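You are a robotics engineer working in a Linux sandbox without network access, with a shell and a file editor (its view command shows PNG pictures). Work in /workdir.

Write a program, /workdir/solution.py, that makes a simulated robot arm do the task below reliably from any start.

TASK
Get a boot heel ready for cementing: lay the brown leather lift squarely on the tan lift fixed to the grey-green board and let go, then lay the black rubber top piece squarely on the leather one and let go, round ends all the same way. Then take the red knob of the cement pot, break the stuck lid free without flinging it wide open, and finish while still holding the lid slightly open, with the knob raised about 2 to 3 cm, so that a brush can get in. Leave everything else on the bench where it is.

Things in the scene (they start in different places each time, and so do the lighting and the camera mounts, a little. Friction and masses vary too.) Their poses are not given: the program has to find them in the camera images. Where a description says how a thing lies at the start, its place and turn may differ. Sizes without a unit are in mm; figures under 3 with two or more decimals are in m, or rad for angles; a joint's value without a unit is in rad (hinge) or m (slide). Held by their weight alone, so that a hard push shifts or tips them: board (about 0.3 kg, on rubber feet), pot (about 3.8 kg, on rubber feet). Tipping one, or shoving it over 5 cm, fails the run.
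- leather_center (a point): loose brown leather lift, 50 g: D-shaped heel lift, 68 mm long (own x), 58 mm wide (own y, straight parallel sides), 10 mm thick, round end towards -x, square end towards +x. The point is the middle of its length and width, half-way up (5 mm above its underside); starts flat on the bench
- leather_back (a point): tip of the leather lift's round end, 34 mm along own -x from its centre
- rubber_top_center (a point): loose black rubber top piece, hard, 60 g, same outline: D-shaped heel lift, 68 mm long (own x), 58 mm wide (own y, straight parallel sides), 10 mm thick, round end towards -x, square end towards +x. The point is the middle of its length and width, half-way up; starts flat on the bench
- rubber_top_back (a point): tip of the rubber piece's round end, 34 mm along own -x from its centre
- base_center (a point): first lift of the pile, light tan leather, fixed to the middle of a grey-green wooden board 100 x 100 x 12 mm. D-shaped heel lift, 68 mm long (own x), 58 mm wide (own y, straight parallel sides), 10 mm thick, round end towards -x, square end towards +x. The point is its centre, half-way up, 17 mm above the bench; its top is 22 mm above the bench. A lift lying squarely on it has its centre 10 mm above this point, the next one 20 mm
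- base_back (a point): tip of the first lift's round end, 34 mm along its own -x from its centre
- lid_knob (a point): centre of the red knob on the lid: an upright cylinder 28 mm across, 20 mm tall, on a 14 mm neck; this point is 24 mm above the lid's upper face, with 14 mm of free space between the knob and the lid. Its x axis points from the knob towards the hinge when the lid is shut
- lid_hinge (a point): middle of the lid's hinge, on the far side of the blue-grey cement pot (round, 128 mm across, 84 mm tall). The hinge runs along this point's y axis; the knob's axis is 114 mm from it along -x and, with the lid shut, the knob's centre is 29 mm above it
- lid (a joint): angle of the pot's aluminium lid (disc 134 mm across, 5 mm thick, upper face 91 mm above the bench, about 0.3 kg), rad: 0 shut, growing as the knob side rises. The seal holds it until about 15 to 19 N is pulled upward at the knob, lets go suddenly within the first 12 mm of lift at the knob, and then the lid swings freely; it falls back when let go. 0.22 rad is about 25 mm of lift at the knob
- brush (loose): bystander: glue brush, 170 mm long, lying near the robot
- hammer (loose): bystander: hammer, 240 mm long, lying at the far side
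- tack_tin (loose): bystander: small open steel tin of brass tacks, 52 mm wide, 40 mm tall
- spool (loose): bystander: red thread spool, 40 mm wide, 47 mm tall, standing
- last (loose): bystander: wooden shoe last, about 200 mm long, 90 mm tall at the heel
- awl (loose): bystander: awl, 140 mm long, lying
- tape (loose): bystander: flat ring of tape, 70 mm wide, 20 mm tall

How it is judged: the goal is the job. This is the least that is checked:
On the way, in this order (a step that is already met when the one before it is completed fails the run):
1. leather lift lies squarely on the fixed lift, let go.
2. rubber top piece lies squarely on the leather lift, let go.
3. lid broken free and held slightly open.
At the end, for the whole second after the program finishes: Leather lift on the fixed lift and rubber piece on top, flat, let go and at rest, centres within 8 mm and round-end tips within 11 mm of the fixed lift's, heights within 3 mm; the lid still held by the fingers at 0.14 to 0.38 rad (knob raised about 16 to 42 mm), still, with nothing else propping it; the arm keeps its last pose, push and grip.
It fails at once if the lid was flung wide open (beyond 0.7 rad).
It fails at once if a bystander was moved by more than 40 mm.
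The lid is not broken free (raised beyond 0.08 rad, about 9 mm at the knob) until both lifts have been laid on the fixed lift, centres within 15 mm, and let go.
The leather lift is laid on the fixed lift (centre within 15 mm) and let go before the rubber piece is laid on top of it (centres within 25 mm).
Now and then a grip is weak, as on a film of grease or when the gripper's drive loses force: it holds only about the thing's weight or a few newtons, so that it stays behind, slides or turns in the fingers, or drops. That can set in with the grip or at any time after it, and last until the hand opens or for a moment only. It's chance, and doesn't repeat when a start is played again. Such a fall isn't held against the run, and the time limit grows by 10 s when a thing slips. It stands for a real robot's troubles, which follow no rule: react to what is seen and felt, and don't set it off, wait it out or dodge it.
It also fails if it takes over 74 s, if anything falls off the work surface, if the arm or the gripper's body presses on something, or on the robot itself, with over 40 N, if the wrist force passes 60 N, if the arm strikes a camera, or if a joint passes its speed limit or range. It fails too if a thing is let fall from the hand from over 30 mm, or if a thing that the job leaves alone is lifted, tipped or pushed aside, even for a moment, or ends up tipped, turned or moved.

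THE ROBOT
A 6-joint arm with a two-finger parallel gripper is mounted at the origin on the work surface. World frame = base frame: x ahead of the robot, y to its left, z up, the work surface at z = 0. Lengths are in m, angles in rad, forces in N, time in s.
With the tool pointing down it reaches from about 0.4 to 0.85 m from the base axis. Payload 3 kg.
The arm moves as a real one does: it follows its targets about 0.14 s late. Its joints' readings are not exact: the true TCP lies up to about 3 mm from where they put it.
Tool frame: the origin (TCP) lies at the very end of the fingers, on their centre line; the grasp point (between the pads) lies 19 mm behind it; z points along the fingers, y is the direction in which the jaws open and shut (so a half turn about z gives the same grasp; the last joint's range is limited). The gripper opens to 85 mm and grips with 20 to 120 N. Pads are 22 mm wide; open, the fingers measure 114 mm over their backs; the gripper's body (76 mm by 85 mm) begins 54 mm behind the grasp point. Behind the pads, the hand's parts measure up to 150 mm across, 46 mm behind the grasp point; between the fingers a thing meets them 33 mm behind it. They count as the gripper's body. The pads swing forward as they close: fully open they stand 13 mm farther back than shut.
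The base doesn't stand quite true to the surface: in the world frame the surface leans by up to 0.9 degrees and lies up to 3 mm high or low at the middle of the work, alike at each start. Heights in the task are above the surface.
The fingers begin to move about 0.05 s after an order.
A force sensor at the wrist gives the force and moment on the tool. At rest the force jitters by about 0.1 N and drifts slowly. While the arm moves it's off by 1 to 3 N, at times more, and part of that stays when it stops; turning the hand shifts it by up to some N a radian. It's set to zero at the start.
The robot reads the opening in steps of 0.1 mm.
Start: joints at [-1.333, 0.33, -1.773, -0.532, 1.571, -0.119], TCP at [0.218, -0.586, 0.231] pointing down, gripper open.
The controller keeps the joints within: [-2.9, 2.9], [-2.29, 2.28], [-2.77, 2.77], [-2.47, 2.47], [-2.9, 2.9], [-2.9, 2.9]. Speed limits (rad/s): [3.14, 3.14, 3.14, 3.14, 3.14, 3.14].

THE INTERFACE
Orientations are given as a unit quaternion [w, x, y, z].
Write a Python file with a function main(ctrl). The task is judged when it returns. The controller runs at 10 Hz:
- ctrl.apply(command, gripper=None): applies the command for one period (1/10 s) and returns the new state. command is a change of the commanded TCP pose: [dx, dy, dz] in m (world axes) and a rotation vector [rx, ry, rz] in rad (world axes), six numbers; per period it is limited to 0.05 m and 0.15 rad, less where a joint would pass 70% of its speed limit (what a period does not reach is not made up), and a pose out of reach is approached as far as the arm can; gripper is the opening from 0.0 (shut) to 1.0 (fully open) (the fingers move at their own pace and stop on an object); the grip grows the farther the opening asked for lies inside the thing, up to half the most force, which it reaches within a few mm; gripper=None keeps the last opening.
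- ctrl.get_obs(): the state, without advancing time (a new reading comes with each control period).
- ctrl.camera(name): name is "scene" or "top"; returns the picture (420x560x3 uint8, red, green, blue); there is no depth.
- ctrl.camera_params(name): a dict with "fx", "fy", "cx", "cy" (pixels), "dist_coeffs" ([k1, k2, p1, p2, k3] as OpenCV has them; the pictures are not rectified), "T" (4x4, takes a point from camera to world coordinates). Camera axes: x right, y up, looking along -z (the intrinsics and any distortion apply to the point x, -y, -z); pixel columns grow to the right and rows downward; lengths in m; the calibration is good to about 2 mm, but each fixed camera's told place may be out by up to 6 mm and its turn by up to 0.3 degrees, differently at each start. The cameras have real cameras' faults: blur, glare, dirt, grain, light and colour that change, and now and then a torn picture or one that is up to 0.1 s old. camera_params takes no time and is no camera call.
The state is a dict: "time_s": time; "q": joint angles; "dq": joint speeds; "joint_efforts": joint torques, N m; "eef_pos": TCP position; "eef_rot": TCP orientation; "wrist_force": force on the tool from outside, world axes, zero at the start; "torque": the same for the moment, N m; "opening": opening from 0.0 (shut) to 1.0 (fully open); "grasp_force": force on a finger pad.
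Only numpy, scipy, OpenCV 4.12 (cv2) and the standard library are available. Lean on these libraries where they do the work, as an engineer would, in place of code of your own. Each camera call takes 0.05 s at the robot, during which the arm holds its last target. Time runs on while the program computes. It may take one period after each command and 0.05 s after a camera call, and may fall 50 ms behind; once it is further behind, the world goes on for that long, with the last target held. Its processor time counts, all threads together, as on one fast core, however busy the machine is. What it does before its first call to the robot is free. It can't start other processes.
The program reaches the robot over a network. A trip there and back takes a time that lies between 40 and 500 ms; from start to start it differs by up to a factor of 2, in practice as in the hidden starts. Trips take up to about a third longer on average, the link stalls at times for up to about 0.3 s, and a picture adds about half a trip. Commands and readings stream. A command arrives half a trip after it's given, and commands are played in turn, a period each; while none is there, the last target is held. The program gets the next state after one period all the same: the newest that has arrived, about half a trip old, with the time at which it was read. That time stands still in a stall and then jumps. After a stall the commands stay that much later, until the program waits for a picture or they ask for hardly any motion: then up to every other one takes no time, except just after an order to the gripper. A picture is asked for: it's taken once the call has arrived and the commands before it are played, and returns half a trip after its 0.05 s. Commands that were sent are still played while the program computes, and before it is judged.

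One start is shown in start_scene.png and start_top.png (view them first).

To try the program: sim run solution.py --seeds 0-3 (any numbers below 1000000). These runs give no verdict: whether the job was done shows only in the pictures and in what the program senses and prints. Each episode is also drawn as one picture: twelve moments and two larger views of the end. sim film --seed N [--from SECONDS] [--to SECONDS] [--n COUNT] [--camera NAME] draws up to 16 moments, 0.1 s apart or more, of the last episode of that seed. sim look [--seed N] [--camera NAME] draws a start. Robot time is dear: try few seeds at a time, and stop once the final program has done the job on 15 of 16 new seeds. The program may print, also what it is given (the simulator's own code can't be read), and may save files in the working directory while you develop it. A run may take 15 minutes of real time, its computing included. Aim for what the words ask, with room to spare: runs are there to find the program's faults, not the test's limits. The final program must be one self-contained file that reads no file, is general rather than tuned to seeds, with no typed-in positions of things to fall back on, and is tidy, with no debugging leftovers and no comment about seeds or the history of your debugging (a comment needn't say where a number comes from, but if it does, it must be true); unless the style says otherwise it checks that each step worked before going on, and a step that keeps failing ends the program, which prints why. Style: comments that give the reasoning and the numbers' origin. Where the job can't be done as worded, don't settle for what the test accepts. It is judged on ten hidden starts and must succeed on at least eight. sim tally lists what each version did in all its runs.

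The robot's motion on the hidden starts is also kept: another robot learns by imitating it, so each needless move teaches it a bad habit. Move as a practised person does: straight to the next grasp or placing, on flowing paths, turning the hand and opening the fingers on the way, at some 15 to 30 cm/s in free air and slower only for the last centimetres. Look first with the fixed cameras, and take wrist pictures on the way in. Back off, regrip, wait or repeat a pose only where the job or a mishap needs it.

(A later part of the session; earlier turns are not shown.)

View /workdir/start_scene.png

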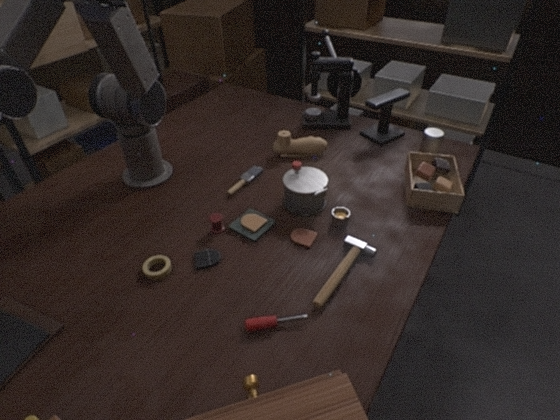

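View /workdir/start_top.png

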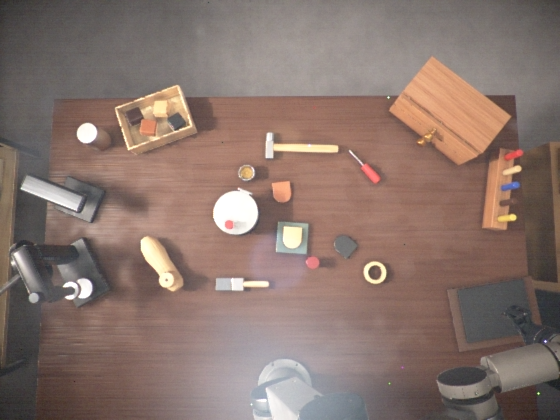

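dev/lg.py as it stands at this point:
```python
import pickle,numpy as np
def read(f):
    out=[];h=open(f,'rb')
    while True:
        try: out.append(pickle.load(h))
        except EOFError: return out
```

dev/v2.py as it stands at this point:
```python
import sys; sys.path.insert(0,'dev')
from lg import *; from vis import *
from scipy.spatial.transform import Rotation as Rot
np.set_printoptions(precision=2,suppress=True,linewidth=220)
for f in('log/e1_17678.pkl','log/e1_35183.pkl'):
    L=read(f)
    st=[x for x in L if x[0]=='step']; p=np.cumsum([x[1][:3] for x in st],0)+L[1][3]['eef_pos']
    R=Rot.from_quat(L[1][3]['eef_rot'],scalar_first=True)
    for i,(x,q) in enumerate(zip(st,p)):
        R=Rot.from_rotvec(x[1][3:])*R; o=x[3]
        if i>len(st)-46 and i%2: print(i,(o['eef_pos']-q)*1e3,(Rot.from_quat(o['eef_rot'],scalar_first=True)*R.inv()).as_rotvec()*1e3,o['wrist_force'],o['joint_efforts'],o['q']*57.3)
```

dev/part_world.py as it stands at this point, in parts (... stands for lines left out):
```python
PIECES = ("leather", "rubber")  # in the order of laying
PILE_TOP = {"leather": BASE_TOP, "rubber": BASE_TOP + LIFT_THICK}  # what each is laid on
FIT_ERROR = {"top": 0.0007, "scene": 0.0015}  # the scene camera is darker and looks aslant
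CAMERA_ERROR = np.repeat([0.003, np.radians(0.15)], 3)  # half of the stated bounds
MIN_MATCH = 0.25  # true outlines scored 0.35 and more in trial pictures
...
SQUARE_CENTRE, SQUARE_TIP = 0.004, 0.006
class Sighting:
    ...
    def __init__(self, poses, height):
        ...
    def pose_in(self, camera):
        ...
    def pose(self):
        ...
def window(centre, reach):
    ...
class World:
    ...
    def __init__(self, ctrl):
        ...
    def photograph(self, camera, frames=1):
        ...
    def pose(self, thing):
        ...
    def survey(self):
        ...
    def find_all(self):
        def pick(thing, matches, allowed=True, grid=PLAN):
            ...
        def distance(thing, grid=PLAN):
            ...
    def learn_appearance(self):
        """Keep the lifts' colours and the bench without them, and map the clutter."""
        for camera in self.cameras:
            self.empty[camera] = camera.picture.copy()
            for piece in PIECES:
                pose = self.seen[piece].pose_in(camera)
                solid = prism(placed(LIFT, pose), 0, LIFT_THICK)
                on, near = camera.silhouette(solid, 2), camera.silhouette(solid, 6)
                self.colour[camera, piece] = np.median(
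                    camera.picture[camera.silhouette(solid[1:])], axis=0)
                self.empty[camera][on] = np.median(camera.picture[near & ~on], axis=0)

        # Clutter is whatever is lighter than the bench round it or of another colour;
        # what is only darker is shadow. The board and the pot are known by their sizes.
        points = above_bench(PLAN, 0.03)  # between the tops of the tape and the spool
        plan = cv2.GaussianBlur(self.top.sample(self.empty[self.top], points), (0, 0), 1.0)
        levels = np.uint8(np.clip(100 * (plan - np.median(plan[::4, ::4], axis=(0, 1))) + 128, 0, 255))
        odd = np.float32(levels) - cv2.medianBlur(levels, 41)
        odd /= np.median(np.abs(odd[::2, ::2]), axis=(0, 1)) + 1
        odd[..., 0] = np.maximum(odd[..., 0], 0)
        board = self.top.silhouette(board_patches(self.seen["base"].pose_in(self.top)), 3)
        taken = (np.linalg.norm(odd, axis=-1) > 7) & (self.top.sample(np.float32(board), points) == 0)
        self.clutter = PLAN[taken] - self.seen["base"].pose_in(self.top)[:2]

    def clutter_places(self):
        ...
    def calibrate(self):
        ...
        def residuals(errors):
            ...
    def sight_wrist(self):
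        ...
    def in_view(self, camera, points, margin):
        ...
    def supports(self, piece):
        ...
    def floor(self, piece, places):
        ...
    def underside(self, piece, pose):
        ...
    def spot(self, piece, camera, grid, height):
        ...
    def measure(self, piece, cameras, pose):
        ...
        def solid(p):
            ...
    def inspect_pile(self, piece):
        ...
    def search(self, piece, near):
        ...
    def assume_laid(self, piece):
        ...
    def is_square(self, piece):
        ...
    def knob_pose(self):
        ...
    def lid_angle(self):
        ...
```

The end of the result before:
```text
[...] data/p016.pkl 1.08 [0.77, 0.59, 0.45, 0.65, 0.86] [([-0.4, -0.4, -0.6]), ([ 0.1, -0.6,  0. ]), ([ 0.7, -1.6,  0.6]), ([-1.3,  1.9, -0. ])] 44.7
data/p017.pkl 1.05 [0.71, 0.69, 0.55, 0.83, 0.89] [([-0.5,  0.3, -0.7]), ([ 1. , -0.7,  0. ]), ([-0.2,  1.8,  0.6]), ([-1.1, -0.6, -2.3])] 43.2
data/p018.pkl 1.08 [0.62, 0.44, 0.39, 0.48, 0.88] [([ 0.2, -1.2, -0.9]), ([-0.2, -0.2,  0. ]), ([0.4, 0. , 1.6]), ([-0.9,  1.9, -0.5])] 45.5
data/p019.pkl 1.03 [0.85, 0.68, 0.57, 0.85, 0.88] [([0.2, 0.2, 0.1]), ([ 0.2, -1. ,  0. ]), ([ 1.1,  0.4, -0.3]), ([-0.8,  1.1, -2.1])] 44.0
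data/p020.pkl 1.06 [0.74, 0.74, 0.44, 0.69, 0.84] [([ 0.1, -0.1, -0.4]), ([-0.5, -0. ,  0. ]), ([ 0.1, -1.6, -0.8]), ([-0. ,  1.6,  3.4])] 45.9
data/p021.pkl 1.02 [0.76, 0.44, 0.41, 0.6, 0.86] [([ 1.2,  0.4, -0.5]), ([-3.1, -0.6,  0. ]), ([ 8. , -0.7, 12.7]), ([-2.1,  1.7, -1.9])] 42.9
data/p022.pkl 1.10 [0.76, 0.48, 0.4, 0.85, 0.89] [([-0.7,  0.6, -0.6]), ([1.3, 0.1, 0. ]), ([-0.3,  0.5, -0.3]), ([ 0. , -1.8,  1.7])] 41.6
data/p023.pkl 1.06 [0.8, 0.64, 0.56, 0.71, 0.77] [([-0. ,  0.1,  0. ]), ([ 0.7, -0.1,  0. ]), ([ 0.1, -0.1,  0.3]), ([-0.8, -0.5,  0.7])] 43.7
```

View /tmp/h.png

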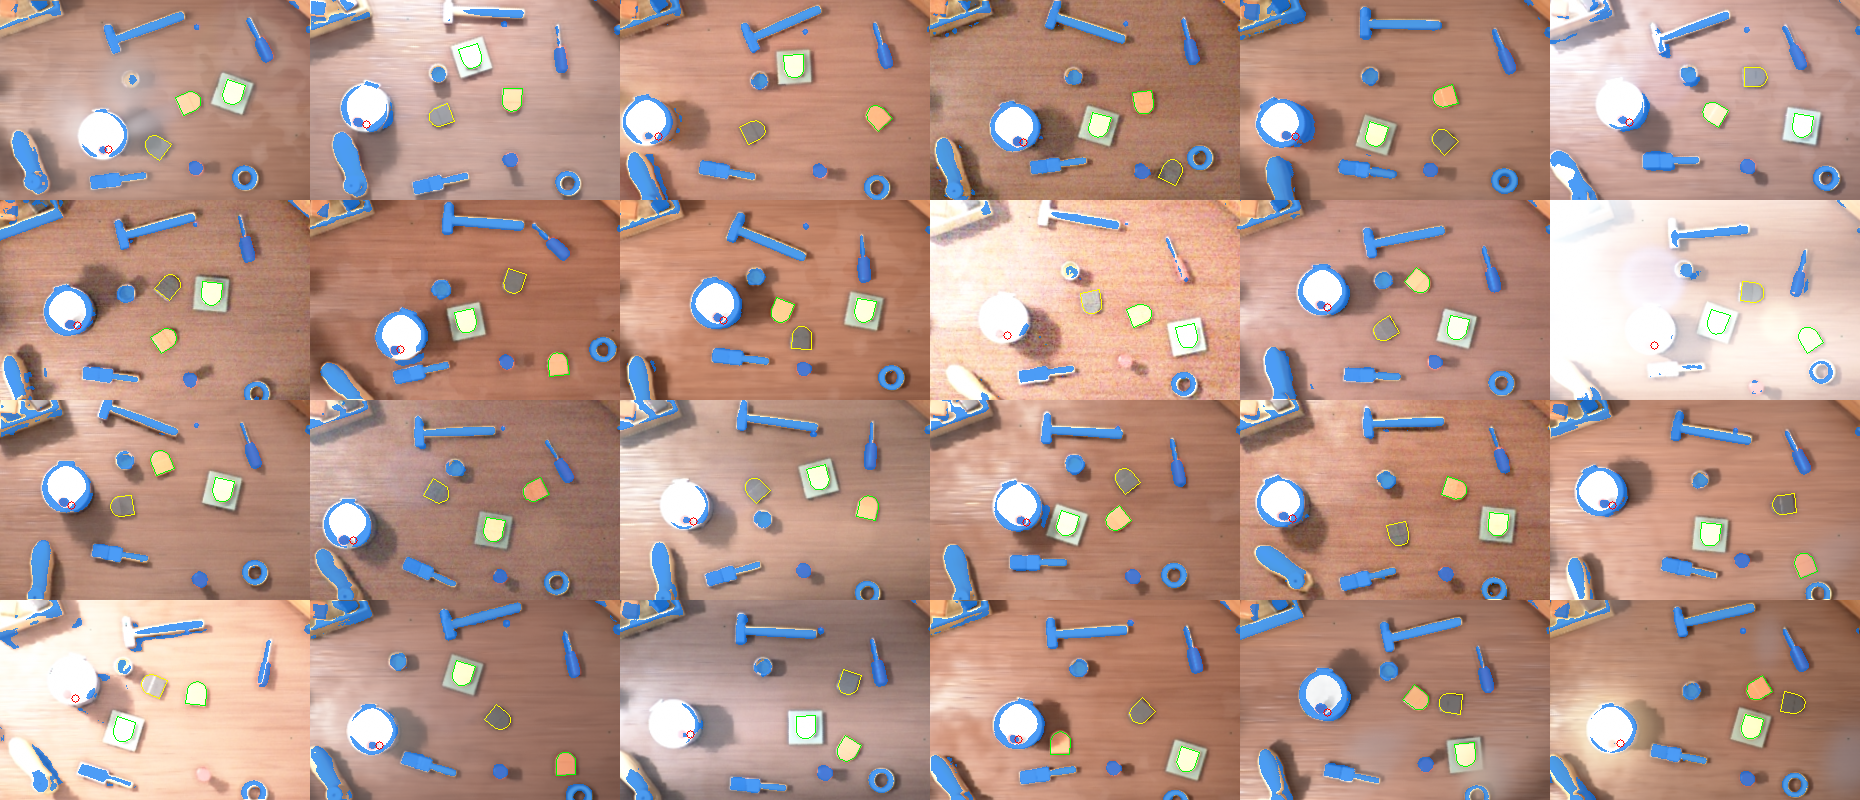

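```bash
cd /workdir; python3 - <<'E'
s=open('/workdir/dev/part_world.py').read()
s=s.replace("axis=(0, 1)) + 1\n","axis=(0, 1)) + 0.6\n").replace("axis=-1) > 7)","axis=-1) > 5.5)")
open('/workdir/dev/part_world.py','w').write(s)
E
cat > dev/part_task.py <<'E'


# --------------------------------------------------------------------- motion
PERIOD = 0.1
SPEED, CLIMB, TURN = 0.28, 0.2, 1.4  # m/s across, m/s up and down, rad/s (1.5 is the limit)
EASE = np.array([1, 3, 4, 3, 1]) / 12  # spreads a change of speed over 0.4 s
BRISK = np.array([1, 2, 1]) / 4  # the same over 0.2 s, for short moves
NEAREST = 0.44  # the elbow folds nearly to its stop at 0.4 m from the base
WRIST_RANGE = 2.75  # the last joint stops at 2.9 rad


def pad_setback(opening):
    """How far the fingertips stand behind the TCP. They swing on an arc: 13 mm back
    when fully open, and taken to grow with the square of the opening."""
    return 0.013 * (opening / JAW_MAX) ** 2.5


def profile(periods, ease):
    """Shares of a move for each period: a steady pace with eased ends."""
    count = max(int(np.ceil(periods)), 1)
    return np.convolve(np.ones(count) / count, ease)


class Arm:
    """The arm with its tool pointing down. A pose is (x, y, z, yaw of the tool's x axis),
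    with the yaw counted on through whole turns, as the last joint's range is limited."""

    def __init__(self, ctrl):
        self.ctrl = ctrl
        state = ctrl.get_obs()
        position, joints = state["eef_pos"], state["q"]
        self.target = np.r_[position, joints[0] - joints[5]]  # holds for a downward tool
        # The wrist lies to one side of the plane in which the first joint turns the arm.
        self.side = position[:2] @ heading(joints[0] + np.pi / 2)

    position = property(lambda self: self.ctrl.get_obs()["eef_pos"])
    force = property(lambda self: self.ctrl.get_obs()["wrist_force"])
    opening = property(lambda self: self.ctrl.get_obs()["opening"] * JAW_MAX)
    grip = property(lambda self: self.ctrl.get_obs()["grasp_force"])

    def yaws(self, place, yaw):
        """Those of yaw's whole turns that the last joint can reach at a place."""
        first = np.arctan2(place[1], place[0]) - np.arcsin(self.side / np.hypot(*place[:2]))
        return [y for y in yaw + 2 * np.pi * np.arange(-2, 3) if abs(first - y) < WRIST_RANGE]

    def step(self, change=(0, 0, 0, 0), opening=None):
        self.ctrl.apply([*change[:3], 0, 0, change[3]], None if opening is None else opening / JAW_MAX)
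        self.target = self.target + change

    def run(self, changes, opening=None, stop=lambda: False):
        """Play a move. Returns False if `stop` cut it short; then the arm brakes gently."""
        for change in changes:
            self.step(change, opening)
            if stop():
                if np.linalg.norm(change[:3]) > 0.01:
                    for share in (0.6, 0.25):
                        self.step(share * change)
                return False
        return True

    def wait(self, periods, opening=None, until=lambda: False):
        """Hold still for at most so many periods. Returns whether `until` came true."""
        return not self.run(np.zeros((periods, 4)), opening, until)

    def slide(self, goal, speed, **options):
        """A short straight move."""
        move = goal - self.target
        periods = max(np.linalg.norm(move[:3]) / speed, abs(move[3]) / TURN) / PERIOD
        return self.run(np.outer(profile(periods, BRISK), move), **options)

    def travel(self, goal, height, **options):
        """Up to `height`, across while turning, and down to the goal, as one flowing
        move: each leg gathers speed while the one before it slows down."""
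        start = self.target
        rise, fall = max(height - start[2], 0), max(height - goal[2], 0)
        across = goal - start - [0, 0, rise - fall, 0]
        shares = profile(max(np.linalg.norm(across[:3]) / SPEED, abs(across[3]) / TURN) / PERIOD, EASE)
        middle = np.outer(shares, across)
        # Where the straight line would pass too near the base, bow it outwards.
        done = np.r_[0, np.cumsum(shares)]
        line = start[:2] + np.outer(done, across[:2])
        radii = np.linalg.norm(line, axis=1)
        bow = min(NEAREST, radii[0], radii[-1]) - radii.min()
        middle[:, :2] += np.diff(line * (bow * np.sin(np.pi * done) / radii)[:, None], axis=0)

        def vertical(distance):
            shares = profile(abs(distance) / CLIMB / PERIOD, EASE)
            return np.outer(shares, [0, 0, distance, 0])

        changes = np.zeros((0, 4))
        for leg in filter(np.any, (vertical(rise), middle, vertical(-fall))):
            overlap = min(len(changes), len(EASE) - 1)
            changes = np.vstack([changes, np.zeros((len(leg) - overlap, 4))])
            changes[-len(leg):] += leg
        return self.run(changes, **options)


# -------------------------------------------------------------------- the job
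TIP_CLEARANCE = 0.003  # fingertips over what lies below: the TCP may be that far out
JAW_ROOM = 0.009  # on each side of a lift; about four times the calibrated error
SQUEEZE = 0.014  # asked-for opening inside a lift, which was felt to give by 5 mm
HOVER = 0.035  # the look on the way in is taken this far above a grasp
OVER_CLUTTER, OVER_POT = 0.075, 0.145  # to clear the 47 mm spool and the 125 mm knob
KNOB_GRASP = 0.014  # TCP below the knob's centre: pads on all its height, 10 mm off the lid
KNOB_ROOM, KNOB_SQUEEZE = 0.052, 0.020  # openings round the knob and asked for inside it
KNOB_RAISE = 0.025  # the middle of the 2 to 3 cm asked for
TRIES = 4

# quarter: turns of the tool against the piece; spot: held point in the piece's frame;
# lean: how far a piece held aslant may hang lower than its held point.
Grasp = namedtuple("Grasp", "pick place width lean")


class Job:
    def __init__(self, ctrl):
        self.arm, self.world = Arm(ctrl), World(ctrl)

    def run(self):
        self.world.survey()
        tries = dict.fromkeys(PIECES, 0)
        laid = None  # a piece that was let go and is still to be looked at
        while True:
            piece = next((p for p in PIECES if not self.world.is_square(p)), None)
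            # The look on the way in to each grasp also checks the step before it, which
            # costs no detour. It corrects the cameras, so the grasp is then worked out anew.
            if piece:
                choice = self.choose_grasp(piece)
                grasp = self.grasp(piece, *choice)
                self.approach(grasp.pick, grasp.width + 2 * JAW_ROOM)
            else:
                self.approach(self.knob_grasp(), KNOB_ROOM)
            if laid and not self.check_laid(laid):
                laid = None
                continue
            if not piece:
                return self.open_lid()
            tries[piece] += 1
            if tries[piece] > TRIES:
                raise Failure(f"the {piece} piece is not square on the pile after {TRIES} tries")
            laid = piece if self.lay(piece, self.grasp(piece, *choice)) else None

    # ---- getting about

    def go(self, goal, **options):
        """Travel as low as is safe: a slipping piece then has less far to fall."""
        path = np.linspace(self.arm.target[:2], goal[:2], 20)
        length = np.linalg.norm(path[-1] - path[0])
        if np.linalg.norm(path - self.world.pose("lid")[:2], axis=1).min() < LID_RADIUS + 0.07:
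            height = OVER_POT  # the fingers and a piece between them reach out 60 mm
        elif length < 0.02 and abs(goal[3] - self.arm.target[3]) < 0.5:
            height = max(self.arm.target[2], goal[2])  # only a small shift
        else:
            height = OVER_CLUTTER
        return self.arm.travel(goal, height, **options)

    def approach(self, pose, opening):
        """Go to just above a grasp and correct the cameras on the wrist there."""
        self.go(pose + [0, 0, HOVER, 0], opening=min(opening, JAW_MAX))
        self.arm.wait(1)  # the arm runs 0.14 s late, and the picture may be 0.1 s old
        # Until the wrist has been seen once, the cameras cannot be trusted for the job.
        for _ in range(TRIES):
            if self.world.sight_wrist() or self.world.caps:
                return
        print("The wrist was not seen clearly; going on with the cameras as they were told.")

    def step_aside(self, place, angle):
        """Swing the arm, empty, round the base and out of the cameras' view of a place.
        It goes to the right, where the bench is free and the pot is not."""
        spot = NEAREST * heading(np.arctan2(place[1], place[0]) - angle)
        yaw = min(self.arm.yaws(spot, self.arm.target[3]) + self.arm.yaws(spot, self.arm.target[3] + 1)
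                  + self.arm.yaws(spot, self.arm.target[3] - 1), key=lambda y: abs(y - self.arm.target[3]))
        self.go(np.r_[spot, OVER_POT, yaw])

    # ---- the lifts

    def grasp(self, piece, quarter, pick_yaw, place_yaw):
        """The poses for taking a piece and setting it down, with the tool so many
        quarter turns from the piece's axis: even is across it, odd is end to end."""
        pose, base = self.world.pose(piece), self.world.pose("base")
        # Across, the pads sit on the straight sides (from -5 mm on), near the centre of mass.
        width, held = (LIFT_LENGTH, [0, 0]) if quarter % 2 else (LIFT_WIDTH, [0.007, 0])
        jaws = heading((quarter + 1) * np.pi / 2)
        plane = self.world.underside(piece, pose)
        lowest_pad = np.r_[held, 1] @ plane - abs(jaws @ plane[:2]) * width / 2
        # Where the fingers, 22 mm wide and 14 mm thick, pass as they close.
        sweep = np.array([held + side * out * jaws + along * jaws[::-1] for side in (-1, 1)
                          for out in width / 2 + np.linspace(0.003, JAW_ROOM + 0.016, 5)
                          for along in (-0.013, 0, 0.013)])
        tips = max(lowest_pad, self.world.floor(piece, placed(sweep, pose)).max()) + TIP_CLEARANCE
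        tcp = tips - pad_setback(width)
        raised = PILE_TOP[piece] - np.r_[held, 1] @ plane
        return Grasp(pick=np.r_[above_bench(placed(held, pose), tcp), pick_yaw],
                     place=np.r_[above_bench(placed(held, base), tcp + raised), place_yaw],
                     width=width, purchase=lowest_pad + LIFT_THICK - tips,
                     lean=np.linalg.norm(plane[:2]) * 0.04)

    def crowding(self, pose, width, clutter):
        """How deep (m) the hand at this pose would reach into the pot and the clutter.
        Open by 85 mm it measures 150 mm across, which leaves 33 mm beyond each pad."""
        hand = placed(rectangle(0.04, width + 2 * (JAW_ROOM + 0.033)), pose[[0, 1, 3]])
        pot = inside(circle(LID_RADIUS, 48) + self.world.pose("lid")[:2], hand).max()
        depths = np.sort(inside(clutter, hand))[-8:]  # several cells, so that specks count little
        return np.maximum(pot + 0.003, 0) + np.maximum(depths + 0.003, 0).sum() / 8

    def choose_grasp(self, piece):
        """The quickest grasp that is roomy and within the wrist's range at both ends.
        Costs are in seconds of turning; 1 mm of crowding or lost purchase counts as one."""
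        pose, base = self.world.pose(piece), self.world.pose("base")
        clutter = self.world.clutter_places()
        options = []
        for quarter in range(4):
            for pick in self.arm.yaws(pose, pose[2] + quarter * np.pi / 2):
                for place in self.arm.yaws(base, base[2] + quarter * np.pi / 2):
                    grasp = self.grasp(piece, quarter, pick, place)
                    cost = (abs(pick - self.arm.target[3]) + abs(place - pick)) / TURN
                    cost += 4 * (quarter % 2)  # a round end gives the less sure hold
                    cost += 1000 * (self.crowding(grasp.pick, grasp.width, clutter)
                                    + self.crowding(grasp.place, grasp.width, clutter[:0])
                                    + 2 * (LIFT_THICK - TIP_CLEARANCE - grasp.purchase))
                    options.append((cost, (quarter, pick, place)))
        if not options or not 0.38 < np.hypot(*pose[:2]) < 0.85:
            raise Failure(f"the {piece} piece lies out of reach")
        dbg('options', [(round(float(c), 1), o[0]) for c, o in sorted(options)[:5]])
        return min(options)[1]

    def lay(self, piece, grasp):
        """From above a piece: take it, carry it to the pile, set it down and let go.
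        Returns False if it was lost on the way; it has then been found again."""
        arm = self.arm
        room, squeeze = min(grasp.width + 2 * JAW_ROOM, JAW_MAX), grasp.width - SQUEEZE

        def lost():  # the fingers have shut to where they were asked
            return arm.opening < squeeze + 0.002

        unloaded = arm.force[2]
        if not arm.slide(grasp.pick, 0.07, stop=lambda: arm.force[2] > unloaded + 8):
            print(f"The fingers met something on the way down to the {piece} piece.")
            return self.recover(piece, room)
        arm.wait(1)
        arm.wait(2, squeeze)  # the fingers cover the room in 0.2 s
        arm.wait(6, until=lambda: arm.grip > 20 or lost())
        dbg('grip', piece, round(arm.opening * 1e3, 1), round(arm.grip, 1), arm.force, (arm.position - arm.target[:3]) * 1e3, self.arm.ctrl.get_obs()['time_s'])
        if lost() or not (self.go(grasp.place + [0, 0, 0.009 + grasp.lean, 0], stop=lost)
                          and self.set_down(grasp, lost)):
            print(f"The {piece} piece slipped from the fingers.")
            return self.recover(piece, room)
        arm.wait(2, room)
        self.world.assume_laid(piece)
        return True

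    def set_down(self, grasp, lost):
        """Lower the piece until the pile is felt. Contact was measured at 10 to 25 N a mm
        and is felt 0.3 s late, so the last 3 mm are taken at 5 mm/s. A piece that has slid
        in the fingers touches sooner; 1 mm past its place it is let go in any case."""
        arm = self.arm
        forces = [arm.force[2]]
        while (gap := arm.target[2] - grasp.place[2]) > -0.001 - grasp.lean:
            arm.step([0, 0, -0.0013 if gap > 0.0035 else -0.0005, 0])
            if lost():
                return False
            if arm.force[2] > np.median(forces) + 3:  # above the reading's drift in motion
                break
            forces.append(arm.force[2])
        dbg('set down', round(gap * 1e3, 1), np.array(forces), arm.force, (arm.position - arm.target[:3]) * 1e3, self.arm.ctrl.get_obs()['time_s'])
        return True

    def recover(self, piece, room):
        """Open the hand, get it out of the way and find where the piece lies now."""
        place = self.arm.position[:2]
        self.arm.wait(2, room)
        for angle in (0.5, 1.0):
            self.step_aside(place, angle)
            if self.world.search(piece, place):
                break
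        else:
            raise Failure(f"cannot find the {piece} piece again")
        # Falling rubber may have knocked the leather; that shows unless it lies on top.
        apart = np.linalg.norm((self.world.pose(piece) - self.world.pose("base"))[:2])
        if piece == "rubber" and apart > LIFT_LENGTH:
            self.world.inspect_pile("leather")
        return False

    def check_laid(self, piece):
        """Whether the piece is seen to lie square. If not, its true pose is now known."""
        if not self.world.inspect_pile(piece):
            base = self.world.pose("base")
            self.step_aside(base, 0.5)
            if not self.world.search(piece, base):
                raise Failure(f"cannot see the {piece} piece that was laid")
            return False
        if not self.world.is_square(piece):
            print(f"The {piece} piece is not square; laying it again.")
        return self.world.is_square(piece)

    # ---- the lid

    def knob_grasp(self):
        """Jaws along the hinge, so that the knob can pivot between the pads as it rises."""
        knob = self.world.knob_pose()
        yaws = self.arm.yaws(knob, knob[2]) + self.arm.yaws(knob, knob[2] + np.pi)
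        return np.r_[above_bench(knob[:2], KNOB_HEIGHT - KNOB_GRASP),
                     min(yaws, key=lambda yaw: abs(yaw - self.arm.target[3]))]

    def open_lid(self):
        """From above the knob: take it, break the seal, and stay holding the lid ajar."""
        arm = self.arm
        for _ in range(TRIES):
            unloaded = arm.force
            if not arm.slide(self.knob_grasp(), 0.07, stop=lambda: arm.force[2] > unloaded[2] + 10):
                raise Failure("the fingers met something on the way down to the knob")
            # Close quickly to near the knob, then gently, giving way to centre the hand on it.
            arm.wait(2, 0.036)
            unloaded = arm.force
            for opening in np.linspace(0.033, KNOB_SQUEEZE, 6):
                arm.step(self.give_way(arm.force - unloaded), opening)
                dbg('close', round(arm.opening * 1e3, 1), round(arm.grip, 1), arm.force - unloaded)
            shut = arm.position[2]
            self.swing_lid(shut, shut + KNOB_RAISE, unloaded)
            # A slipping knob can't be felt, as the free lid weighs less than the force
            # reading drifts; so the lid's angle is checked in a picture.
            raised = HINGE_BACK * self.world.lid_angle() if self.holds_knob() else 0
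            dbg('raised', raised * 1e3, (arm.position[2] - shut) * 1e3, arm.opening * 1e3, arm.force - unloaded, self.arm.ctrl.get_obs()['time_s'])
            if abs(raised - KNOB_RAISE) < 0.007 and self.holds_knob():
                return
            print("The knob slipped in the fingers; taking it again.")
            slid_to = arm.position[2] - raised
            self.swing_lid(slid_to, slid_to, unloaded)  # let the lid down, not fall
            arm.wait(2, KNOB_ROOM)
        raise Failure(f"the lid could not be held open in {TRIES} tries")

    def holds_knob(self):
        return self.arm.opening > KNOB_SQUEEZE + 0.002

    @staticmethod
    def give_way(force):
        """A small level step along the force, beyond the 3 N that the reading may be off."""
        excess = force[:2] - np.clip(force[:2], -3, 3)
        return np.r_[np.clip(4e-5 * excess, -0.0005, 0.0005), 0, 0]

    def swing_lid(self, shut, goal, unloaded):
        """Move the held knob along its arc about the hinge until the TCP is at height
        `goal`; at `shut` the lid is shut. The stiff arm meters out the motion, so the lid
        can't fly when the seal lets go. In contact the joints stick and stay up to 5 mm
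        behind their target, so it is the measured height that is steered."""
        arm = self.arm
        to_hinge = heading(self.world.knob_pose()[2])
        for count in range(50):
            left, force = goal - arm.position[2], arm.force - unloaded
            if abs(left) < 0.0015 or not self.holds_knob() or (left < 0 and force[2] > 12):
                return
            if force[2] < -35:  # the seal needs 19 N at most; 37 N would lift the pot
                raise Failure("the lid does not come free")
            up = np.clip(0.2 * left, -0.002, min(0.002, 0.0007 * (count + 1)))
            over_hinge = HINGE_DOWN + arm.position[2] - shut
            slope = over_hinge / np.sqrt(HINGE_BACK ** 2 + HINGE_DOWN ** 2 - over_hinge ** 2)
            arm.step(up * np.r_[slope * to_hinge, 1, 0] + self.give_way(force))
            dbg('swing', round(left * 1e3, 1), round(arm.opening * 1e3, 1), round(arm.grip, 1), force)


def main(ctrl):
    try:
        Job(ctrl).run()
        print("Done: both lifts lie on the pile and the lid is held ajar.")
    except Failure as failure:
        print(f"Stopped: {failure}.")
E
sed -i 's/"pick place width lean"/"pick place width purchase lean"/' dev/part_task.py
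cat > dev/build.sh <<'E'
#!/bin/bash
# dev build: with debug prints and logging
cd /workdir
(cat dev/part_vision.py dev/part_world.py dev/part_task.py; echo "
np.set_printoptions(precision=1,suppress=True,linewidth=200)
def dbg(*a):
    if a[0] not in _QUIET: print(*a)
_TAG='$1'; _QUIET='$2'.split(',')"; cat dev/logger.py; [ -n "$3" ] && cat $3) > dev/run.py; true
E
chmod +x dev/build.sh; dev/build.sh a; sim run dev/run.py --seeds 0,1
```

```text
seed 0: ran (25.07 s, 1.2 s of it while the program computed)
  peaks (forces smoothed over 0.04 s; joint_speed as a share of its limit): {'wrist_N': 21.73, 'joint_speed': 0.51}
  printed:
    log /workdir/log/a_35183
    fixed lift 0.75
    leather 0.72
    rubber 0.34
    lid 0.66
    knob 0.87
    options [(4.0, 0), (6.8, 3), (7.9, 1)]
    cap [ 1.  -2.2 29.4] 0.53
    grip leather 54.7 60.2 [-3.4 -2.2 11.5] [ 0.7 -0.5  1.2] 6.0333
    set down 0.5 [-1.2 -0.9 -0.  -0.3 -0.4 -0.4 -0.3 -0.8 -0.4  2.5] [-4.4  1.1  7.1] [ 0.3 -0.3  2.2] 9.8333
    options [(2.7, 0), (5.5, 1), (9.2, 3)]
    cap [ 1.6 -1.2 29. ] 0.55
    spot leather top 0.8 [ 585. -216.  345.]
    measured leather ('top', array([-2.2,  1.1]), np.float64(-0.2)) 22.0
    grip rubber 55.5 60.0 [-6.   0.4 18.7] [ 0.1 -0.3  1. ] 14.0417
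    set down 0.5 [-0.6 -0.8 -0.9 -0.6 -0.7 -0.9 -0.2 -0.2 -0.7 -0.7] [-3.   0.4  3.3] [ 0.1 -0.3  1.8] 17.4417
    cap [ 2.8 -0.5 28.7] 0.6
    spot rubber top 0.2 [ 591. -222.  195.]
    spot rubber scene 0.12 [ 636. -243.  255.]
    spot rubber top 0.23 [ 600. -240.   90.]
    Stopped: cannot see the rubber piece that was laid.
seed 1: ran (32.57 s, 1.49 s of it while the program computed)
  peaks (forces smoothed over 0.04 s; joint_speed as a share of its limit): {'wrist_N': 50.36, 'joint_speed': 0.53}
  printed:
    log /workdir/log/a_17678
    fixed lift 0.7
    leather 0.72
    rubber 0.52
    lid 0.55
    knob 0.9
    options [(1.1, 0), (4.5, 3), (6.2, 1)]
    cap [-2.6  3.9 28.6] 0.58
    grip leather 54.4 61.7 [-0.3  2.6  8. ] [1.  0.2 1.4] 5.7583
    set down 0.0 [-1.2 -0.7  0.  -0.5 -0.3 -0.3 -0.4 -0.5 -0.2 -0.5  0.5] [-2.6  1.9  4.9] [-21.7  -4.2   2.7] 8.6667
    options [(2.2, 0), (4.6, 2), (5.1, 1)]
    cap [-0.4 -0.1 29.2] 0.63
    spot leather top 0.78 [675. -15.  15.]
    measured leather ('top', array([-24.7,   2.7]), np.float64(-1.0)) 22.0
    The leather piece is not square; laying it again.
    options [(4.1, 3), (6.2, 1), (11.3, 0), (11.4, 2)]
    cap [-0.8 -0.9 28.4] 0.57
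    grip leather 60.1 23.1 [17.3  8.2 47. ] [-15.7  -4.4   7.5] 14.225
    The leather piece slipped from the fingers.
    spot leather top 0.74 [675. -18.  15.]
    measured leather ('top', array([-27.3,   0.3]), np.float64(-1.6)) 22.0
    options [(4.0, 3), (6.3, 1), (8.9, 0), (8.9, 2)]
    cap [-0.8 -0.4 28.2] 0.67
    grip leather 57.6 24.2 [18.9  7.2 48.4] [-15.2  -3.7   7.9] 20.35
    The leather piece slipped from the fingers.
    spot leather top 0.69 [672. -21.  15.]
    measured leather ('top', array([-32.1,  -0.9]), np.float64(-1.8)) 22.0
    options [(4.0, 3), (6.3, 1), (7.3, 0), (7.3, 2)]
    cap [-0.  -1.2 28.6] 0.57
    grip leather 58.8 23.6 [18.6  6.8 47. ] [-15.4  -3.6   7.7] 26.2917
    The leather piece slipped from the fingers.
    spot leather top 0.68 [672. -21. 195.]
    measured leather ('top', array([-32.3,  -2.4]), np.float64(177.9)) 21.3
    options [(5.9, 2), (5.9, 0), (44.9, 1), (47.1, 3)]
    cap [-0.2 -0.7 28.6] 0.52
    Stopped: the leather piece is not square on the pile after 4 tries.
seed 0 drawn, picture: /workdir/pics/film_32_0.png
seed 1 drawn, picture: /workdir/pics/film_32_1.png
2 run
```

```bash
cd /workdir; cat > dev/v2.py <<'E'
import sys; sys.path.insert(0,'dev')
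from lg import *
np.set_printoptions(precision=2,suppress=True,linewidth=220)
L=read(sys.argv[1]); st=[x for x in L if x[0]=='step']; p=np.cumsum([x[1][:3] for x in st],0)+L[1][3]['eef_pos']
for i,(x,q) in enumerate(zip(st,p)):
    o=x[3]
    if float(sys.argv[2])<o['time_s']<float(sys.argv[3]): print('%.2f'%o['time_s'],x[1][[0,1,2,5]]*1e3,q*1e3,(o['eef_pos']-q)*1e3,o['wrist_force'],o['dq'],'%.1f %.1f'%(o['opening']*85,o['grasp_force']))
E
python3 dev/v2.py log/a_17678.pkl 4 9; python3 - <<'E'
import sys; sys.path.insert(0,'/workdir/dev')
from lg import *; import cv2
L=read('/workdir/log/a_35183.pkl'); ims=[x[2] for x in L if x[0]=='im' and x[1]=='top']
cv2.imwrite('/tmp/h.png',cv2.resize(np.hstack([ims[i][150:300,220:400,::-1] for i in(0,3,4,-1)]),None,fx=2.6,fy=2.6,interpolation=cv2.INTER_CUBIC))
E
```

View /tmp/h.png

```text
4.08 [ 0.    0.   -9.72  0.  ] [ 575.83 -128.91   37.37] [-9.06 -4.54 23.67] [ 0.88  2.21 -0.16] [ 0.11  0.42  0.18 -0.25 -0.   -0.02] 76.0 0.0
4.17 [ 0.    0.   -4.86  0.  ] [ 575.83 -128.91   32.51] [-4.77 -1.91 17.04] [0.93 1.45 0.03] [ 0.04  0.33  0.06 -0.26  0.   -0.01] 76.0 0.0
4.28 [ 0.    0.   -1.21  0.  ] [ 575.83 -128.91   31.3 ] [-3.12 -1.16  9.25] [ 1.04  1.49 -0.24] [ 0.02  0.23  0.05 -0.2  -0.   -0.01] 76.0 0.0
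4.37 [0. 0. 0. 0.] [ 575.83 -128.91   31.3 ] [-1.94 -0.84  4.24] [0.72 1.22 0.31] [ 0.01  0.13  0.03 -0.1   0.   -0.01] 76.0 0.0
4.67 [ 0.11 -0.16 -1.46 -0.  ] [ 575.93 -129.07   29.84] [-0.48 -0.16  2.14] [0.45 1.17 0.06] [ 0.    0.01  0.01 -0.01  0.   -0.  ] 76.0 0.0
4.77 [ 0.32 -0.47 -4.38 -0.  ] [ 576.25 -129.54   25.45] [-0.54  0.3   5.78] [0.5  1.43 0.36] [-0.    0.05  0.01 -0.04  0.   -0.  ] 76.0 0.0
4.86 [ 0.42 -0.63 -5.84 -0.  ] [ 576.67 -130.17   19.61] [-0.62  0.8   9.43] [0.69 1.46 0.5 ] [-0.    0.11  0.02 -0.08  0.   -0.  ] 76.0 0.0
4.96 [ 0.42 -0.63 -5.84 -0.  ] [ 577.09 -130.79   13.77] [-0.65  1.26 10.81] [0.07 0.79 0.08] [ 0.    0.15  0.03 -0.12 -0.   -0.01] 76.0 0.0
5.06 [ 0.42 -0.63 -5.84 -0.  ] [ 577.51 -131.42    7.93] [-0.61  1.74 11.14] [-0.13  1.46  0.12] [ 0.    0.17  0.04 -0.13 -0.   -0.01] 76.0 0.0
5.17 [ 0.42 -0.63 -5.84 -0.  ] [ 577.93 -132.05    2.09] [-0.48  2.16 10.69] [0.36 1.29 0.38] [-0.    0.18  0.04 -0.14  0.   -0.01] 76.0 0.0
5.27 [ 0.32 -0.47 -4.38 -0.  ] [ 578.25 -132.52   -2.3 ] [-0.27  2.44  9.29] [ 0.65  1.52 -0.45] [ 0.    0.17  0.04 -0.13  0.   -0.01] 76.0 0.0
5.37 [ 0.11 -0.16 -1.46 -0.  ] [ 578.35 -132.67   -3.76] [0.07 2.47 5.59] [ 0.41  1.18 -0.1 ] [ 0.    0.13  0.03 -0.1   0.   -0.  ] 76.0 0.0
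5.47 [0. 0. 0. 0.] [ 578.35 -132.67   -3.76] [0.3  2.36 2.23] [ 0.38  1.26 -0.07] [ 0.    0.07  0.02 -0.05 -0.   -0.  ] 76.0 0.0
5.57 [0. 0. 0. 0.] [ 578.35 -132.67   -3.76] [0.38 1.97 0.92] [0.97 1.53 0.23] [-0.02  0.02  0.01 -0.02 -0.   -0.  ] 76.0 0.0
5.67 [0. 0. 0. 0.] [ 578.35 -132.67   -3.76] [0.26 0.99 0.64] [0.29 1.22 0.02] [-0.01  0.    0.   -0.   -0.   -0.  ] 63.3 0.0
5.76 [0. 0. 0. 0.] [ 578.35 -132.67   -3.76] [0.98 0.26 1.34] [-0.29  2.58  8.01] [-0.    0.    0.   -0.    0.01  0.  ] 54.4 61.7
5.86 [0.   0.   1.64 0.  ] [ 578.35 -132.67   -2.12] [ 1.07  0.13 -0.24] [-1.73  3.53 13.84] [-0.  0.  0.  0. -0. -0.] 53.8 60.2
5.97 [0.   0.   6.57 0.  ] [ 578.35 -132.67    4.45] [ 1.11  0.13 -6.76] [-2.27  4.   15.26] [-0. -0. -0.  0. -0. -0.] 53.7 59.9
6.07 [ 0.    0.   13.13  0.  ] [ 578.35 -132.67   17.58] [  1.42  -0.05 -18.48] [ 0.82  1.17 -0.94] [-0.   -0.12  0.    0.12 -0.   -0.  ] 53.5 62.9
6.16 [ 0.    0.   18.05  0.  ] [ 578.35 -132.67   35.63] [  2.36  -0.37 -28.84] [ 0.74  1.63 -1.87] [ 0.   -0.33  0.    0.3  -0.   -0.  ] 53.3 62.9
6.27 [-4.07  2.75 18.05  4.19] [ 574.29 -129.92   53.69] [  7.67  -3.61 -31.08] [ 0.65  1.35 -0.31] [-0.   -0.46 -0.05  0.41  0.   -0.  ] 53.2 62.9
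6.37 [-16.18  10.65  13.13  16.77] [ 558.11 -119.27   66.82] [ 22.34 -13.68 -27.16] [ 1.06  1.22 -1.24] [-0.   -0.54 -0.16  0.37 -0.   -0.04] 53.2 62.8
6.46 [-30.31  19.29   6.57  33.55] [527.8  -99.98  73.38] [ 45.33 -30.3  -18.7 ] [ 2.    0.72 -0.74] [-0.   -0.6  -0.46  0.14  0.   -0.06] 53.2 62.8
6.57 [-31.23  21.71   1.64  46.13] [496.57 -78.27  75.02] [ 54.25 -41.02  -9.41] [ 0.28  1.05 -0.56] [ 0.11 -0.63 -0.92 -0.18  0.   -0.15] 53.2 62.9
6.67 [-11.59  17.72   0.    50.32] [484.98 -60.55  75.02] [ 38.8  -40.6   -3.68] [-0.74  0.45  0.56] [ 0.19 -0.53 -1.01 -0.49 -0.   -0.21] 53.2 62.8
6.77 [17.84 13.33  0.   50.32] [502.82 -47.22  75.02] [ -1.08 -34.6   -1.43] [-2.08  1.49 -0.03] [ 0.26 -0.27 -0.59 -0.31 -0.   -0.22] 53.2 62.8
6.87 [47.54 11.63  0.   50.32] [550.36 -35.59  75.02] [-52.53 -29.51  -0.66] [-2.41  2.27 -3.09] [ 0.33  0.01  0.04  0.02  0.   -0.17] 53.2 62.9
6.97 [64.86 11.45 -1.29 46.13] [615.22 -24.14  73.73] [-94.59 -27.78   4.01] [-3.16  2.67  0.62] [ 0.37  0.42  1.1   0.66  0.   -0.12] 53.2 62.9
7.07 [55.33  9.72 -5.16 33.55] [670.54 -14.42  68.58] [-108.86  -27.24    9.45] [ 0.18  1.04 -0.26] [ 0.33  0.66  1.52  0.84  0.   -0.13] 53.2 62.9
7.16 [ 28.88   5.42 -10.31  16.77] [699.43  -9.    58.26] [-94.51 -24.45  18.39] [0.03 3.95 0.  ] [ 0.28  0.8   1.66  0.85 -0.   -0.1 ] 53.2 62.9
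7.27 [  7.26   1.42 -12.89   4.19] [706.69  -7.59  45.37] [-57.46 -17.46  25.57] [ 2.37  0.77 -0.31] [ 0.18  0.73  1.23  0.5   0.   -0.05] 53.2 62.9
7.37 [  0.     0.   -10.31   0.  ] [706.69  -7.59  35.06] [-33.86 -12.45  25.84] [1.19 1.69 0.34] [ 0.08  0.51  0.59  0.08  0.   -0.02] 53.2 62.9
7.47 [ 0.    0.   -5.16  0.  ] [706.69  -7.59  29.9 ] [-25.69 -10.2   18.52] [1.59 1.32 0.31] [ 0.03  0.32  0.19 -0.    0.   -0.01] 53.2 62.9
7.56 [ 0.    0.   -1.29  0.  ] [706.69  -7.59  28.61] [-24.26  -8.91  10.08] [ 0.21  1.35 -1.16] [ 0.03  0.2   0.08 -0.15 -0.   -0.  ] 53.2 62.9
7.67 [ 0.   0.  -1.3  0. ] [706.69  -7.59  27.31] [-22.83  -7.21   5.89] [ 0.39  1.02 -0.72] [ 0.02  0.09  0.03 -0.07 -0.    0.  ] 53.2 62.9
7.77 [ 0.   0.  -1.3  0. ] [706.69  -7.59  26.01] [-22.31  -5.88   4.7 ] [0.47 1.45 0.02] [ 0.02  0.05  0.01 -0.04  0.   -0.  ] 53.2 62.9
7.87 [ 0.   0.  -1.3  0. ] [706.69  -7.59  24.71] [-22.1   -4.99   4.27] [ 0.22  1.73 -0.5 ] [ 0.01  0.04  0.01 -0.03  0.    0.  ] 53.2 62.9
7.96 [ 0.   0.  -1.3  0. ] [706.69  -7.59  23.41] [-22.03  -4.56   4.16] [ 0.64  1.67 -0.28] [ 0.01  0.04  0.   -0.03 -0.    0.  ] 53.2 62.9
8.07 [ 0.   0.  -1.3  0. ] [706.69  -7.59  22.11] [-21.97  -4.27   3.96] [ 0.08  2.09 -0.33] [ 0.    0.03  0.   -0.03 -0.   -0.  ] 53.2 62.9
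8.16 [ 0.   0.  -0.5  0. ] [706.69  -7.59  21.61] [-21.96  -4.15   3.2 ] [ 0.7   1.82 -0.4 ] [ 0.    0.03  0.   -0.03 -0.    0.  ] 53.2 62.9
8.27 [ 0.   0.  -0.5  0. ] [706.69  -7.59  21.11] [-21.97  -4.11   2.55] [ 0.12  1.79 -0.53] [ 0.    0.02  0.   -0.02 -0.   -0.  ] 53.2 62.9
8.37 [ 0.   0.  -0.5  0. ] [706.69  -7.59  20.61] [-21.94  -4.11   2.42] [ 0.11  1.58 -0.17] [ 0.    0.01  0.   -0.01 -0.   -0.  ] 53.2 62.9
8.47 [ 0.   0.  -0.5  0. ] [706.69  -7.59  20.11] [-21.92  -4.09   2.38] [ 0.25  1.68 -0.46] [ 0.    0.01  0.   -0.01 -0.   -0.  ] 53.2 62.9
8.57 [ 0.   0.  -0.5  0. ] [706.69  -7.59  19.61] [-21.9   -4.11   2.42] [-0.16  1.7   0.47] [-0.    0.01  0.   -0.01 -0.    0.  ] 53.2 62.9
8.67 [ 0.   0.  -0.5  0. ] [706.69  -7.59  19.11] [-21.73  -4.13   2.65] [-2.61  1.94  4.87] [ 0.    0.01  0.   -0.01  0.   -0.  ] 53.2 63.4
8.76 [0. 0. 0. 0.] [706.69  -7.59  19.11] [-21.49  -4.15   2.53] [-4.62  2.16  9.17] [ 0.    0.01  0.   -0.01 -0.    0.  ] 53.2 63.8
8.87 [0. 0. 0. 0.] [706.69  -7.59  19.11] [-21.77  -4.12   1.71] [0.02 1.63 0.27] [-0.    0.01  0.   -0.   -0.   -0.  ] 66.2 0.0
8.97 [0.   0.   1.55 0.  ] [706.69  -7.59  20.67] [-21.83  -4.1   -0.03] [0.13 1.68 0.18] [-0. -0.  0. -0.  0.  0.] 75.9 0.0
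```

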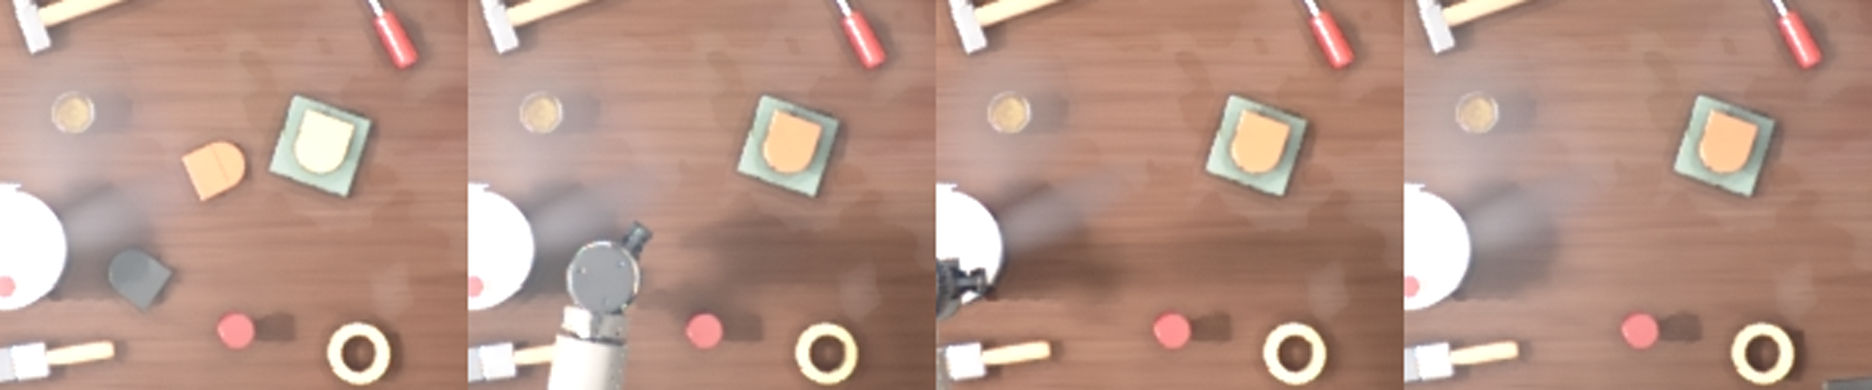

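```bash
cd /workdir; python3 - <<'E'
p='/workdir/dev/part_task.py'; s=open(p).read()
s=s.replace("bow = min(NEAREST, radii[0], radii[-1]) - radii.min()","bow = max(min(NEAREST, radii[0], radii[-1]) - radii.min(), 0)")
a=s.index("    def slide("); b=s.index("    def travel(")
s=s[:a]+'''    def descend(self, goal, stop):
        """The last centimetres down to a grasp. Any sideways correction comes first,
        because the joints take most of a second to make up small errors."""
        move = goal - self.target
        changes = np.outer(profile(abs(move[2]) / CLOSING_IN / PERIOD, BRISK), move * [0, 0, 1, 0])
        changes[:len(BRISK)] += np.outer(BRISK, move * [1, 1, 0, 1])
        return self.run(changes, stop=stop)

    def resync(self):
        """At rest in free air: if the controller has cut a move short, count on from
        where the arm really is. It otherwise stands within about 1.5 mm of its target."""
        if np.linalg.norm(self.position - self.target[:3]) > 0.004:
            self.target = np.r_[self.position, self.target[3]]

'''+s[b:]
s=s.replace("def travel(self, goal, height, **options):","def travel(self, goal, height, opening=None, stop=lambda: False):")
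s=s.replace('''        return self.run(changes, **options)
''','''        # The fingers are set half-way, well clear of what they have just let go.
        first, second = np.array_split(changes, 2)
        return self.run(first, stop=stop) and self.run(second, opening, stop)
''')
s=s.replace("EASE = np","CLOSING_IN = 0.07  # m/s for the last centimetres\nEASE = np",1)
s=s.replace("arm.slide(grasp.pick, 0.07, stop","arm.descend(grasp.pick, stop").replace("arm.slide(self.knob_grasp(), 0.07, stop","arm.descend(self.knob_grasp(), stop")
s=s.replace('''                return
        print("The wrist was not seen clearly; going on with the cameras as they were told.")
''','''                break
        else:
            print("The wrist was not seen clearly; going on with the cameras as they were told.")
        dbg('hover', (self.arm.position - self.arm.target[:3]) * 1e3)
        self.arm.resync()
''')
open(p,'w').write(s)
E
dev/build.sh a; sim run dev/run.py --seeds 0,1
```

```text
seed 0: ran (25.67 s, 1.21 s of it while the program computed)
  peaks (forces smoothed over 0.04 s; joint_speed as a share of its limit): {'wrist_N': 24.69, 'joint_speed': 0.51}
  printed:
    log /workdir/log/a_35183
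    fixed lift 0.75
    leather 0.72
    rubber 0.34
    lid 0.66
    knob 0.87
    options [(4.0, 0), (6.8, 3), (7.9, 1)]
    cap [ 0.5 -2.5 30.3] 0.65
    hover [-0.8 -0.6  1. ]
    grip leather 54.5 62.4 [-1.1 -3.4  6.1] [ 0.8 -0.5  1.3] 5.9833
    set down 1.0 [-0.7 -1.1 -0.2 -0.3 -0.3 -0.2 -0.4 -0.4  0.7] [-3.8  0.9  5.1] [ 0.1 -0.3  1.8] 9.6833
    options [(2.7, 0), (5.5, 1), (9.2, 3)]
    cap [ 2.8 -1.  28.9] 0.58
    hover [ 1.9 -2.5  2.3]
    spot leather top 0.8 [ 585. -216.  345.]
    measured leather ('top', array([-2.2,  1.4]), np.float64(-0.5)) 22.0
    grip rubber 55.5 60.6 [-5.3 -0.3 14.9] [-0.4 -0.2  0.9] 13.7
    set down -0.0 [-0.9 -1.3 -0.7 -0.7 -0.7 -0.8 -0.7 -0.8 -0.6 -0.6  0.6] [-3.3  0.9  5. ] [ 0.2 -0.4  2.1] 17.2
    cap [ 2.4 -0.1 28.7] 0.65
    hover [ 1.4 -1.2  2.3]
    spot rubber top 0.76 [ 585. -219.  345.]
    measured rubber ('top', array([ 0.3, -1.5]), np.float64(-0.5)) 32.0
    close 36.1 0.0 [0.3 0.1 0.6]
    close 33.2 5.3 [ -4.5 -10.8   6.2]
    close 30.6 5.5 [ -2.2 -11.5   8.1]
    close 27.9 4.2 [-2.3 -8.7  5.6]
    close 26.2 49.7 [ -8.4 -13.   19.9]
    close 26.0 58.4 [ -6.5 -12.9  17.6]
    swing 25.0 26.0 58.3 [ -6.5 -12.9  17.6]
    swing 25.0 26.0 58.3 [ -4.  -12.3  16.8]
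    swing 25.0 26.0 58.3 [ -2.  -12.   16.8]
    swing 25.0 26.0 58.3 [ -2.1 -11.9  16.8]
    swing 25.0 25.9 59.2 [ -2.1 -11.9  16.8]
    swing 24.5 25.9 59.3 [12.2  0.3 -5.2]
    swing 24.1 25.9 59.4 [12.5  1.  -5.9]
    swing 23.5 25.9 59.5 [11.2  0.3 -7.8]
    swing 22.9 25.9 59.8 [  9.3   0.4 -10.9]
    swing 21.6 25.9 60.0 [  8.4   0.2 -16.2]
    swing 20.2 25.9 60.9 [  6.8  -0.9 -17.2]
    swing 18.1 25.9 61.4 [-2.9 -5.2 -8.4]
    swing 15.4 25.9 61.2 [-10.1  -8.   -3.7]
    swing 13.1 25.9 61.1 [-6.2 -4.3 -5.5]
    swing 11.1 25.9 60.9 [-7.8 -4.4 -4.8]
    swing 9.0 25.9 60.7 [-3.4 -3.3 -6.7]
    swing 5.7 25.9 60.5 [-1.4 -1.4 -7.1]
    swing 2.2 25.9 60.2 [ 0.1  1.1 -7.8]
    lid [1.9 1.8 1.7 1.6 1.4 1.2 1.1 0.9 0.6 0.4 0.2 0.1 0.  0.  0.  0.1 0.3 0.5 0.8 1.1 1.3 1.5 1.7]
    raised 29.640000000000004 30.3892805700956 25.86826697892272 [  5.8   5.6 -11.9] 24.3333
    Done: both lifts lie on the pile and the lid is held ajar.
seed 1: ran (56.21 s, 1.48 s of it while the program computed)
  peaks (forces smoothed over 0.04 s; joint_speed as a share of its limit): {'wrist_N': 32.27, 'joint_speed': 0.47}
  printed:
    log /workdir/log/a_17678
    fixed lift 0.7
    leather 0.72
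    rubber 0.52
    lid 0.55
    knob 0.9
    options [(1.1, 0), (4.5, 3), (6.2, 1)]
    cap [-2.6  4.4 28.6] 0.62
    hover [-0.7 -0.3  1.3]
    grip leather 54.3 60.7 [-2.4  2.2 11.6] [ 0.8 -0.5  1.3] 5.7417
    set down 0.5 [-0.8 -0.8 -0.1 -0.2 -0.2 -0.4 -0.1 -0.5 -0.3  2.3] [-3.9  2.1  7.5] [ 0.4 -0.3  2.1] 8.5333
    options [(2.2, 0), (4.6, 2), (5.1, 1)]
    cap [-0.7 -0.3 29.2] 0.68
    hover [ 1.1 -0.3  2.3]
    spot leather top 0.78 [699. -12.  15.]
    measured leather ('top', array([-2.5, -1.3]), np.float64(0.3)) 22.0
    grip rubber 55.4 60.3 [-5.2  0.1 16.4] [ 0.3 -0.3  1.1] 12.275
    set down 0.5 [-0.6 -1.2 -0.8 -0.7 -0.8 -0.5 -0.5 -0.6 -0.6 -0. ] [-1.1  1.5  3. ] [ 0.2 -0.3  1.8] 15.375
    cap [ 2.3 -5.4 29.9] 0.63
    hover [ 2.2 -1.8  3.1]
    spot rubber top 0.69 [702.  -9. 195.]
    measured rubber ('top', array([ 7.4, -1.3]), np.float64(166.7)) 32.0
    The rubber piece is not square; laying it again.
    options [(7.3, 1), (7.5, 3), (8.1, 2)]
    cap [ 0.1 -0.6 28.7] 0.75
    hover [-2.1  1.9 -1.9]
    grip rubber 66.2 62.0 [-11.1  -0.3  28.5] [-2.5  1.4 -2.4] 22.1667
    set down 0.0 [-0.9 -1.2 -0.9 -0.6 -0.5 -0.5 -0.8 -0.8 -0.8 -0.4  2. ] [-5.4  1.   8.7] [-2.3  1.2 -1.3] 26.6667
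    cap [-1.   0.1 30. ] 0.65
    hover [-1.3  0.8 -0.2]
    spot rubber top 0.58 [693.  -3. 210.]
    measured rubber ('top', array([-2.2,  7.8]), np.float64(-164.5)) 32.0
    The rubber piece is not square; laying it again.
    options [(6.9, 3), (8.8, 1), (14.5, 2), (16.4, 0)]
    cap [ 0.9 -0.2 28.8] 0.62
    hover [-1.9  1.7 -1.4]
    grip rubber 65.1 63.0 [-5.1  7.3 22.4] [-2.3  1.9 -2.2] 33.45
    set down -0.0 [-1.6 -0.5 -0.5 -0.8 -0.6 -0.7 -0.5 -0.7 -0.6 -0.8  1.1] [-2.9  0.2  4.9] [-2.   1.5 -1.2] 37.95
    cap [-0.5  0.2 30.1] 0.58
    hover [-1.   1.2  0.8]
    spot rubber top 0.59 [696.  -3. 195.]
    measured rubber ('top', array([0. , 7.6]), np.float64(173.4)) 32.0
    The rubber piece is not square; laying it again.
    options [(7.1, 1), (7.6, 3), (17.6, 2)]
    cap [-0.6  0.3 28.5] 0.58
    hover [-1.9  1.7 -1.4]
    grip rubber 65.2 61.4 [-7.3 -0.9 18.9] [-2.7  1.6 -2.6] 44.8583
    set down -0.0 [-0.8 -0.7 -0.7 -0.5 -0.4 -0.6 -0.5 -0.5 -0.4 -0.2  0. ] [-3.1  1.9  3.6] [-2.1  1.5 -1.3] 49.2667
    cap [ 0.6 -0.7 29.9] 0.6
    hover [-0.7  0.9  0.3]
    spot rubber top 0.59 [696.  -6. 195.]
    measured rubber ('top', array([-1.6,  5.5]), np.float64(-175.4)) 32.0
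    The rubber piece is not square; laying it again.
    options [(6.9, 3), (9.1, 1), (16.6, 2), (18.8, 0)]
    cap [-0.6 -0.1 28.6] 0.52
    hover [-1.9  1.8 -1.5]
    Stopped: the rubber piece is not square on the pile after 4 tries.
seed 0 drawn, picture: /workdir/pics/film_34_0.png
seed 1 drawn, picture: /workdir/pics/film_34_1.png
2 run
```

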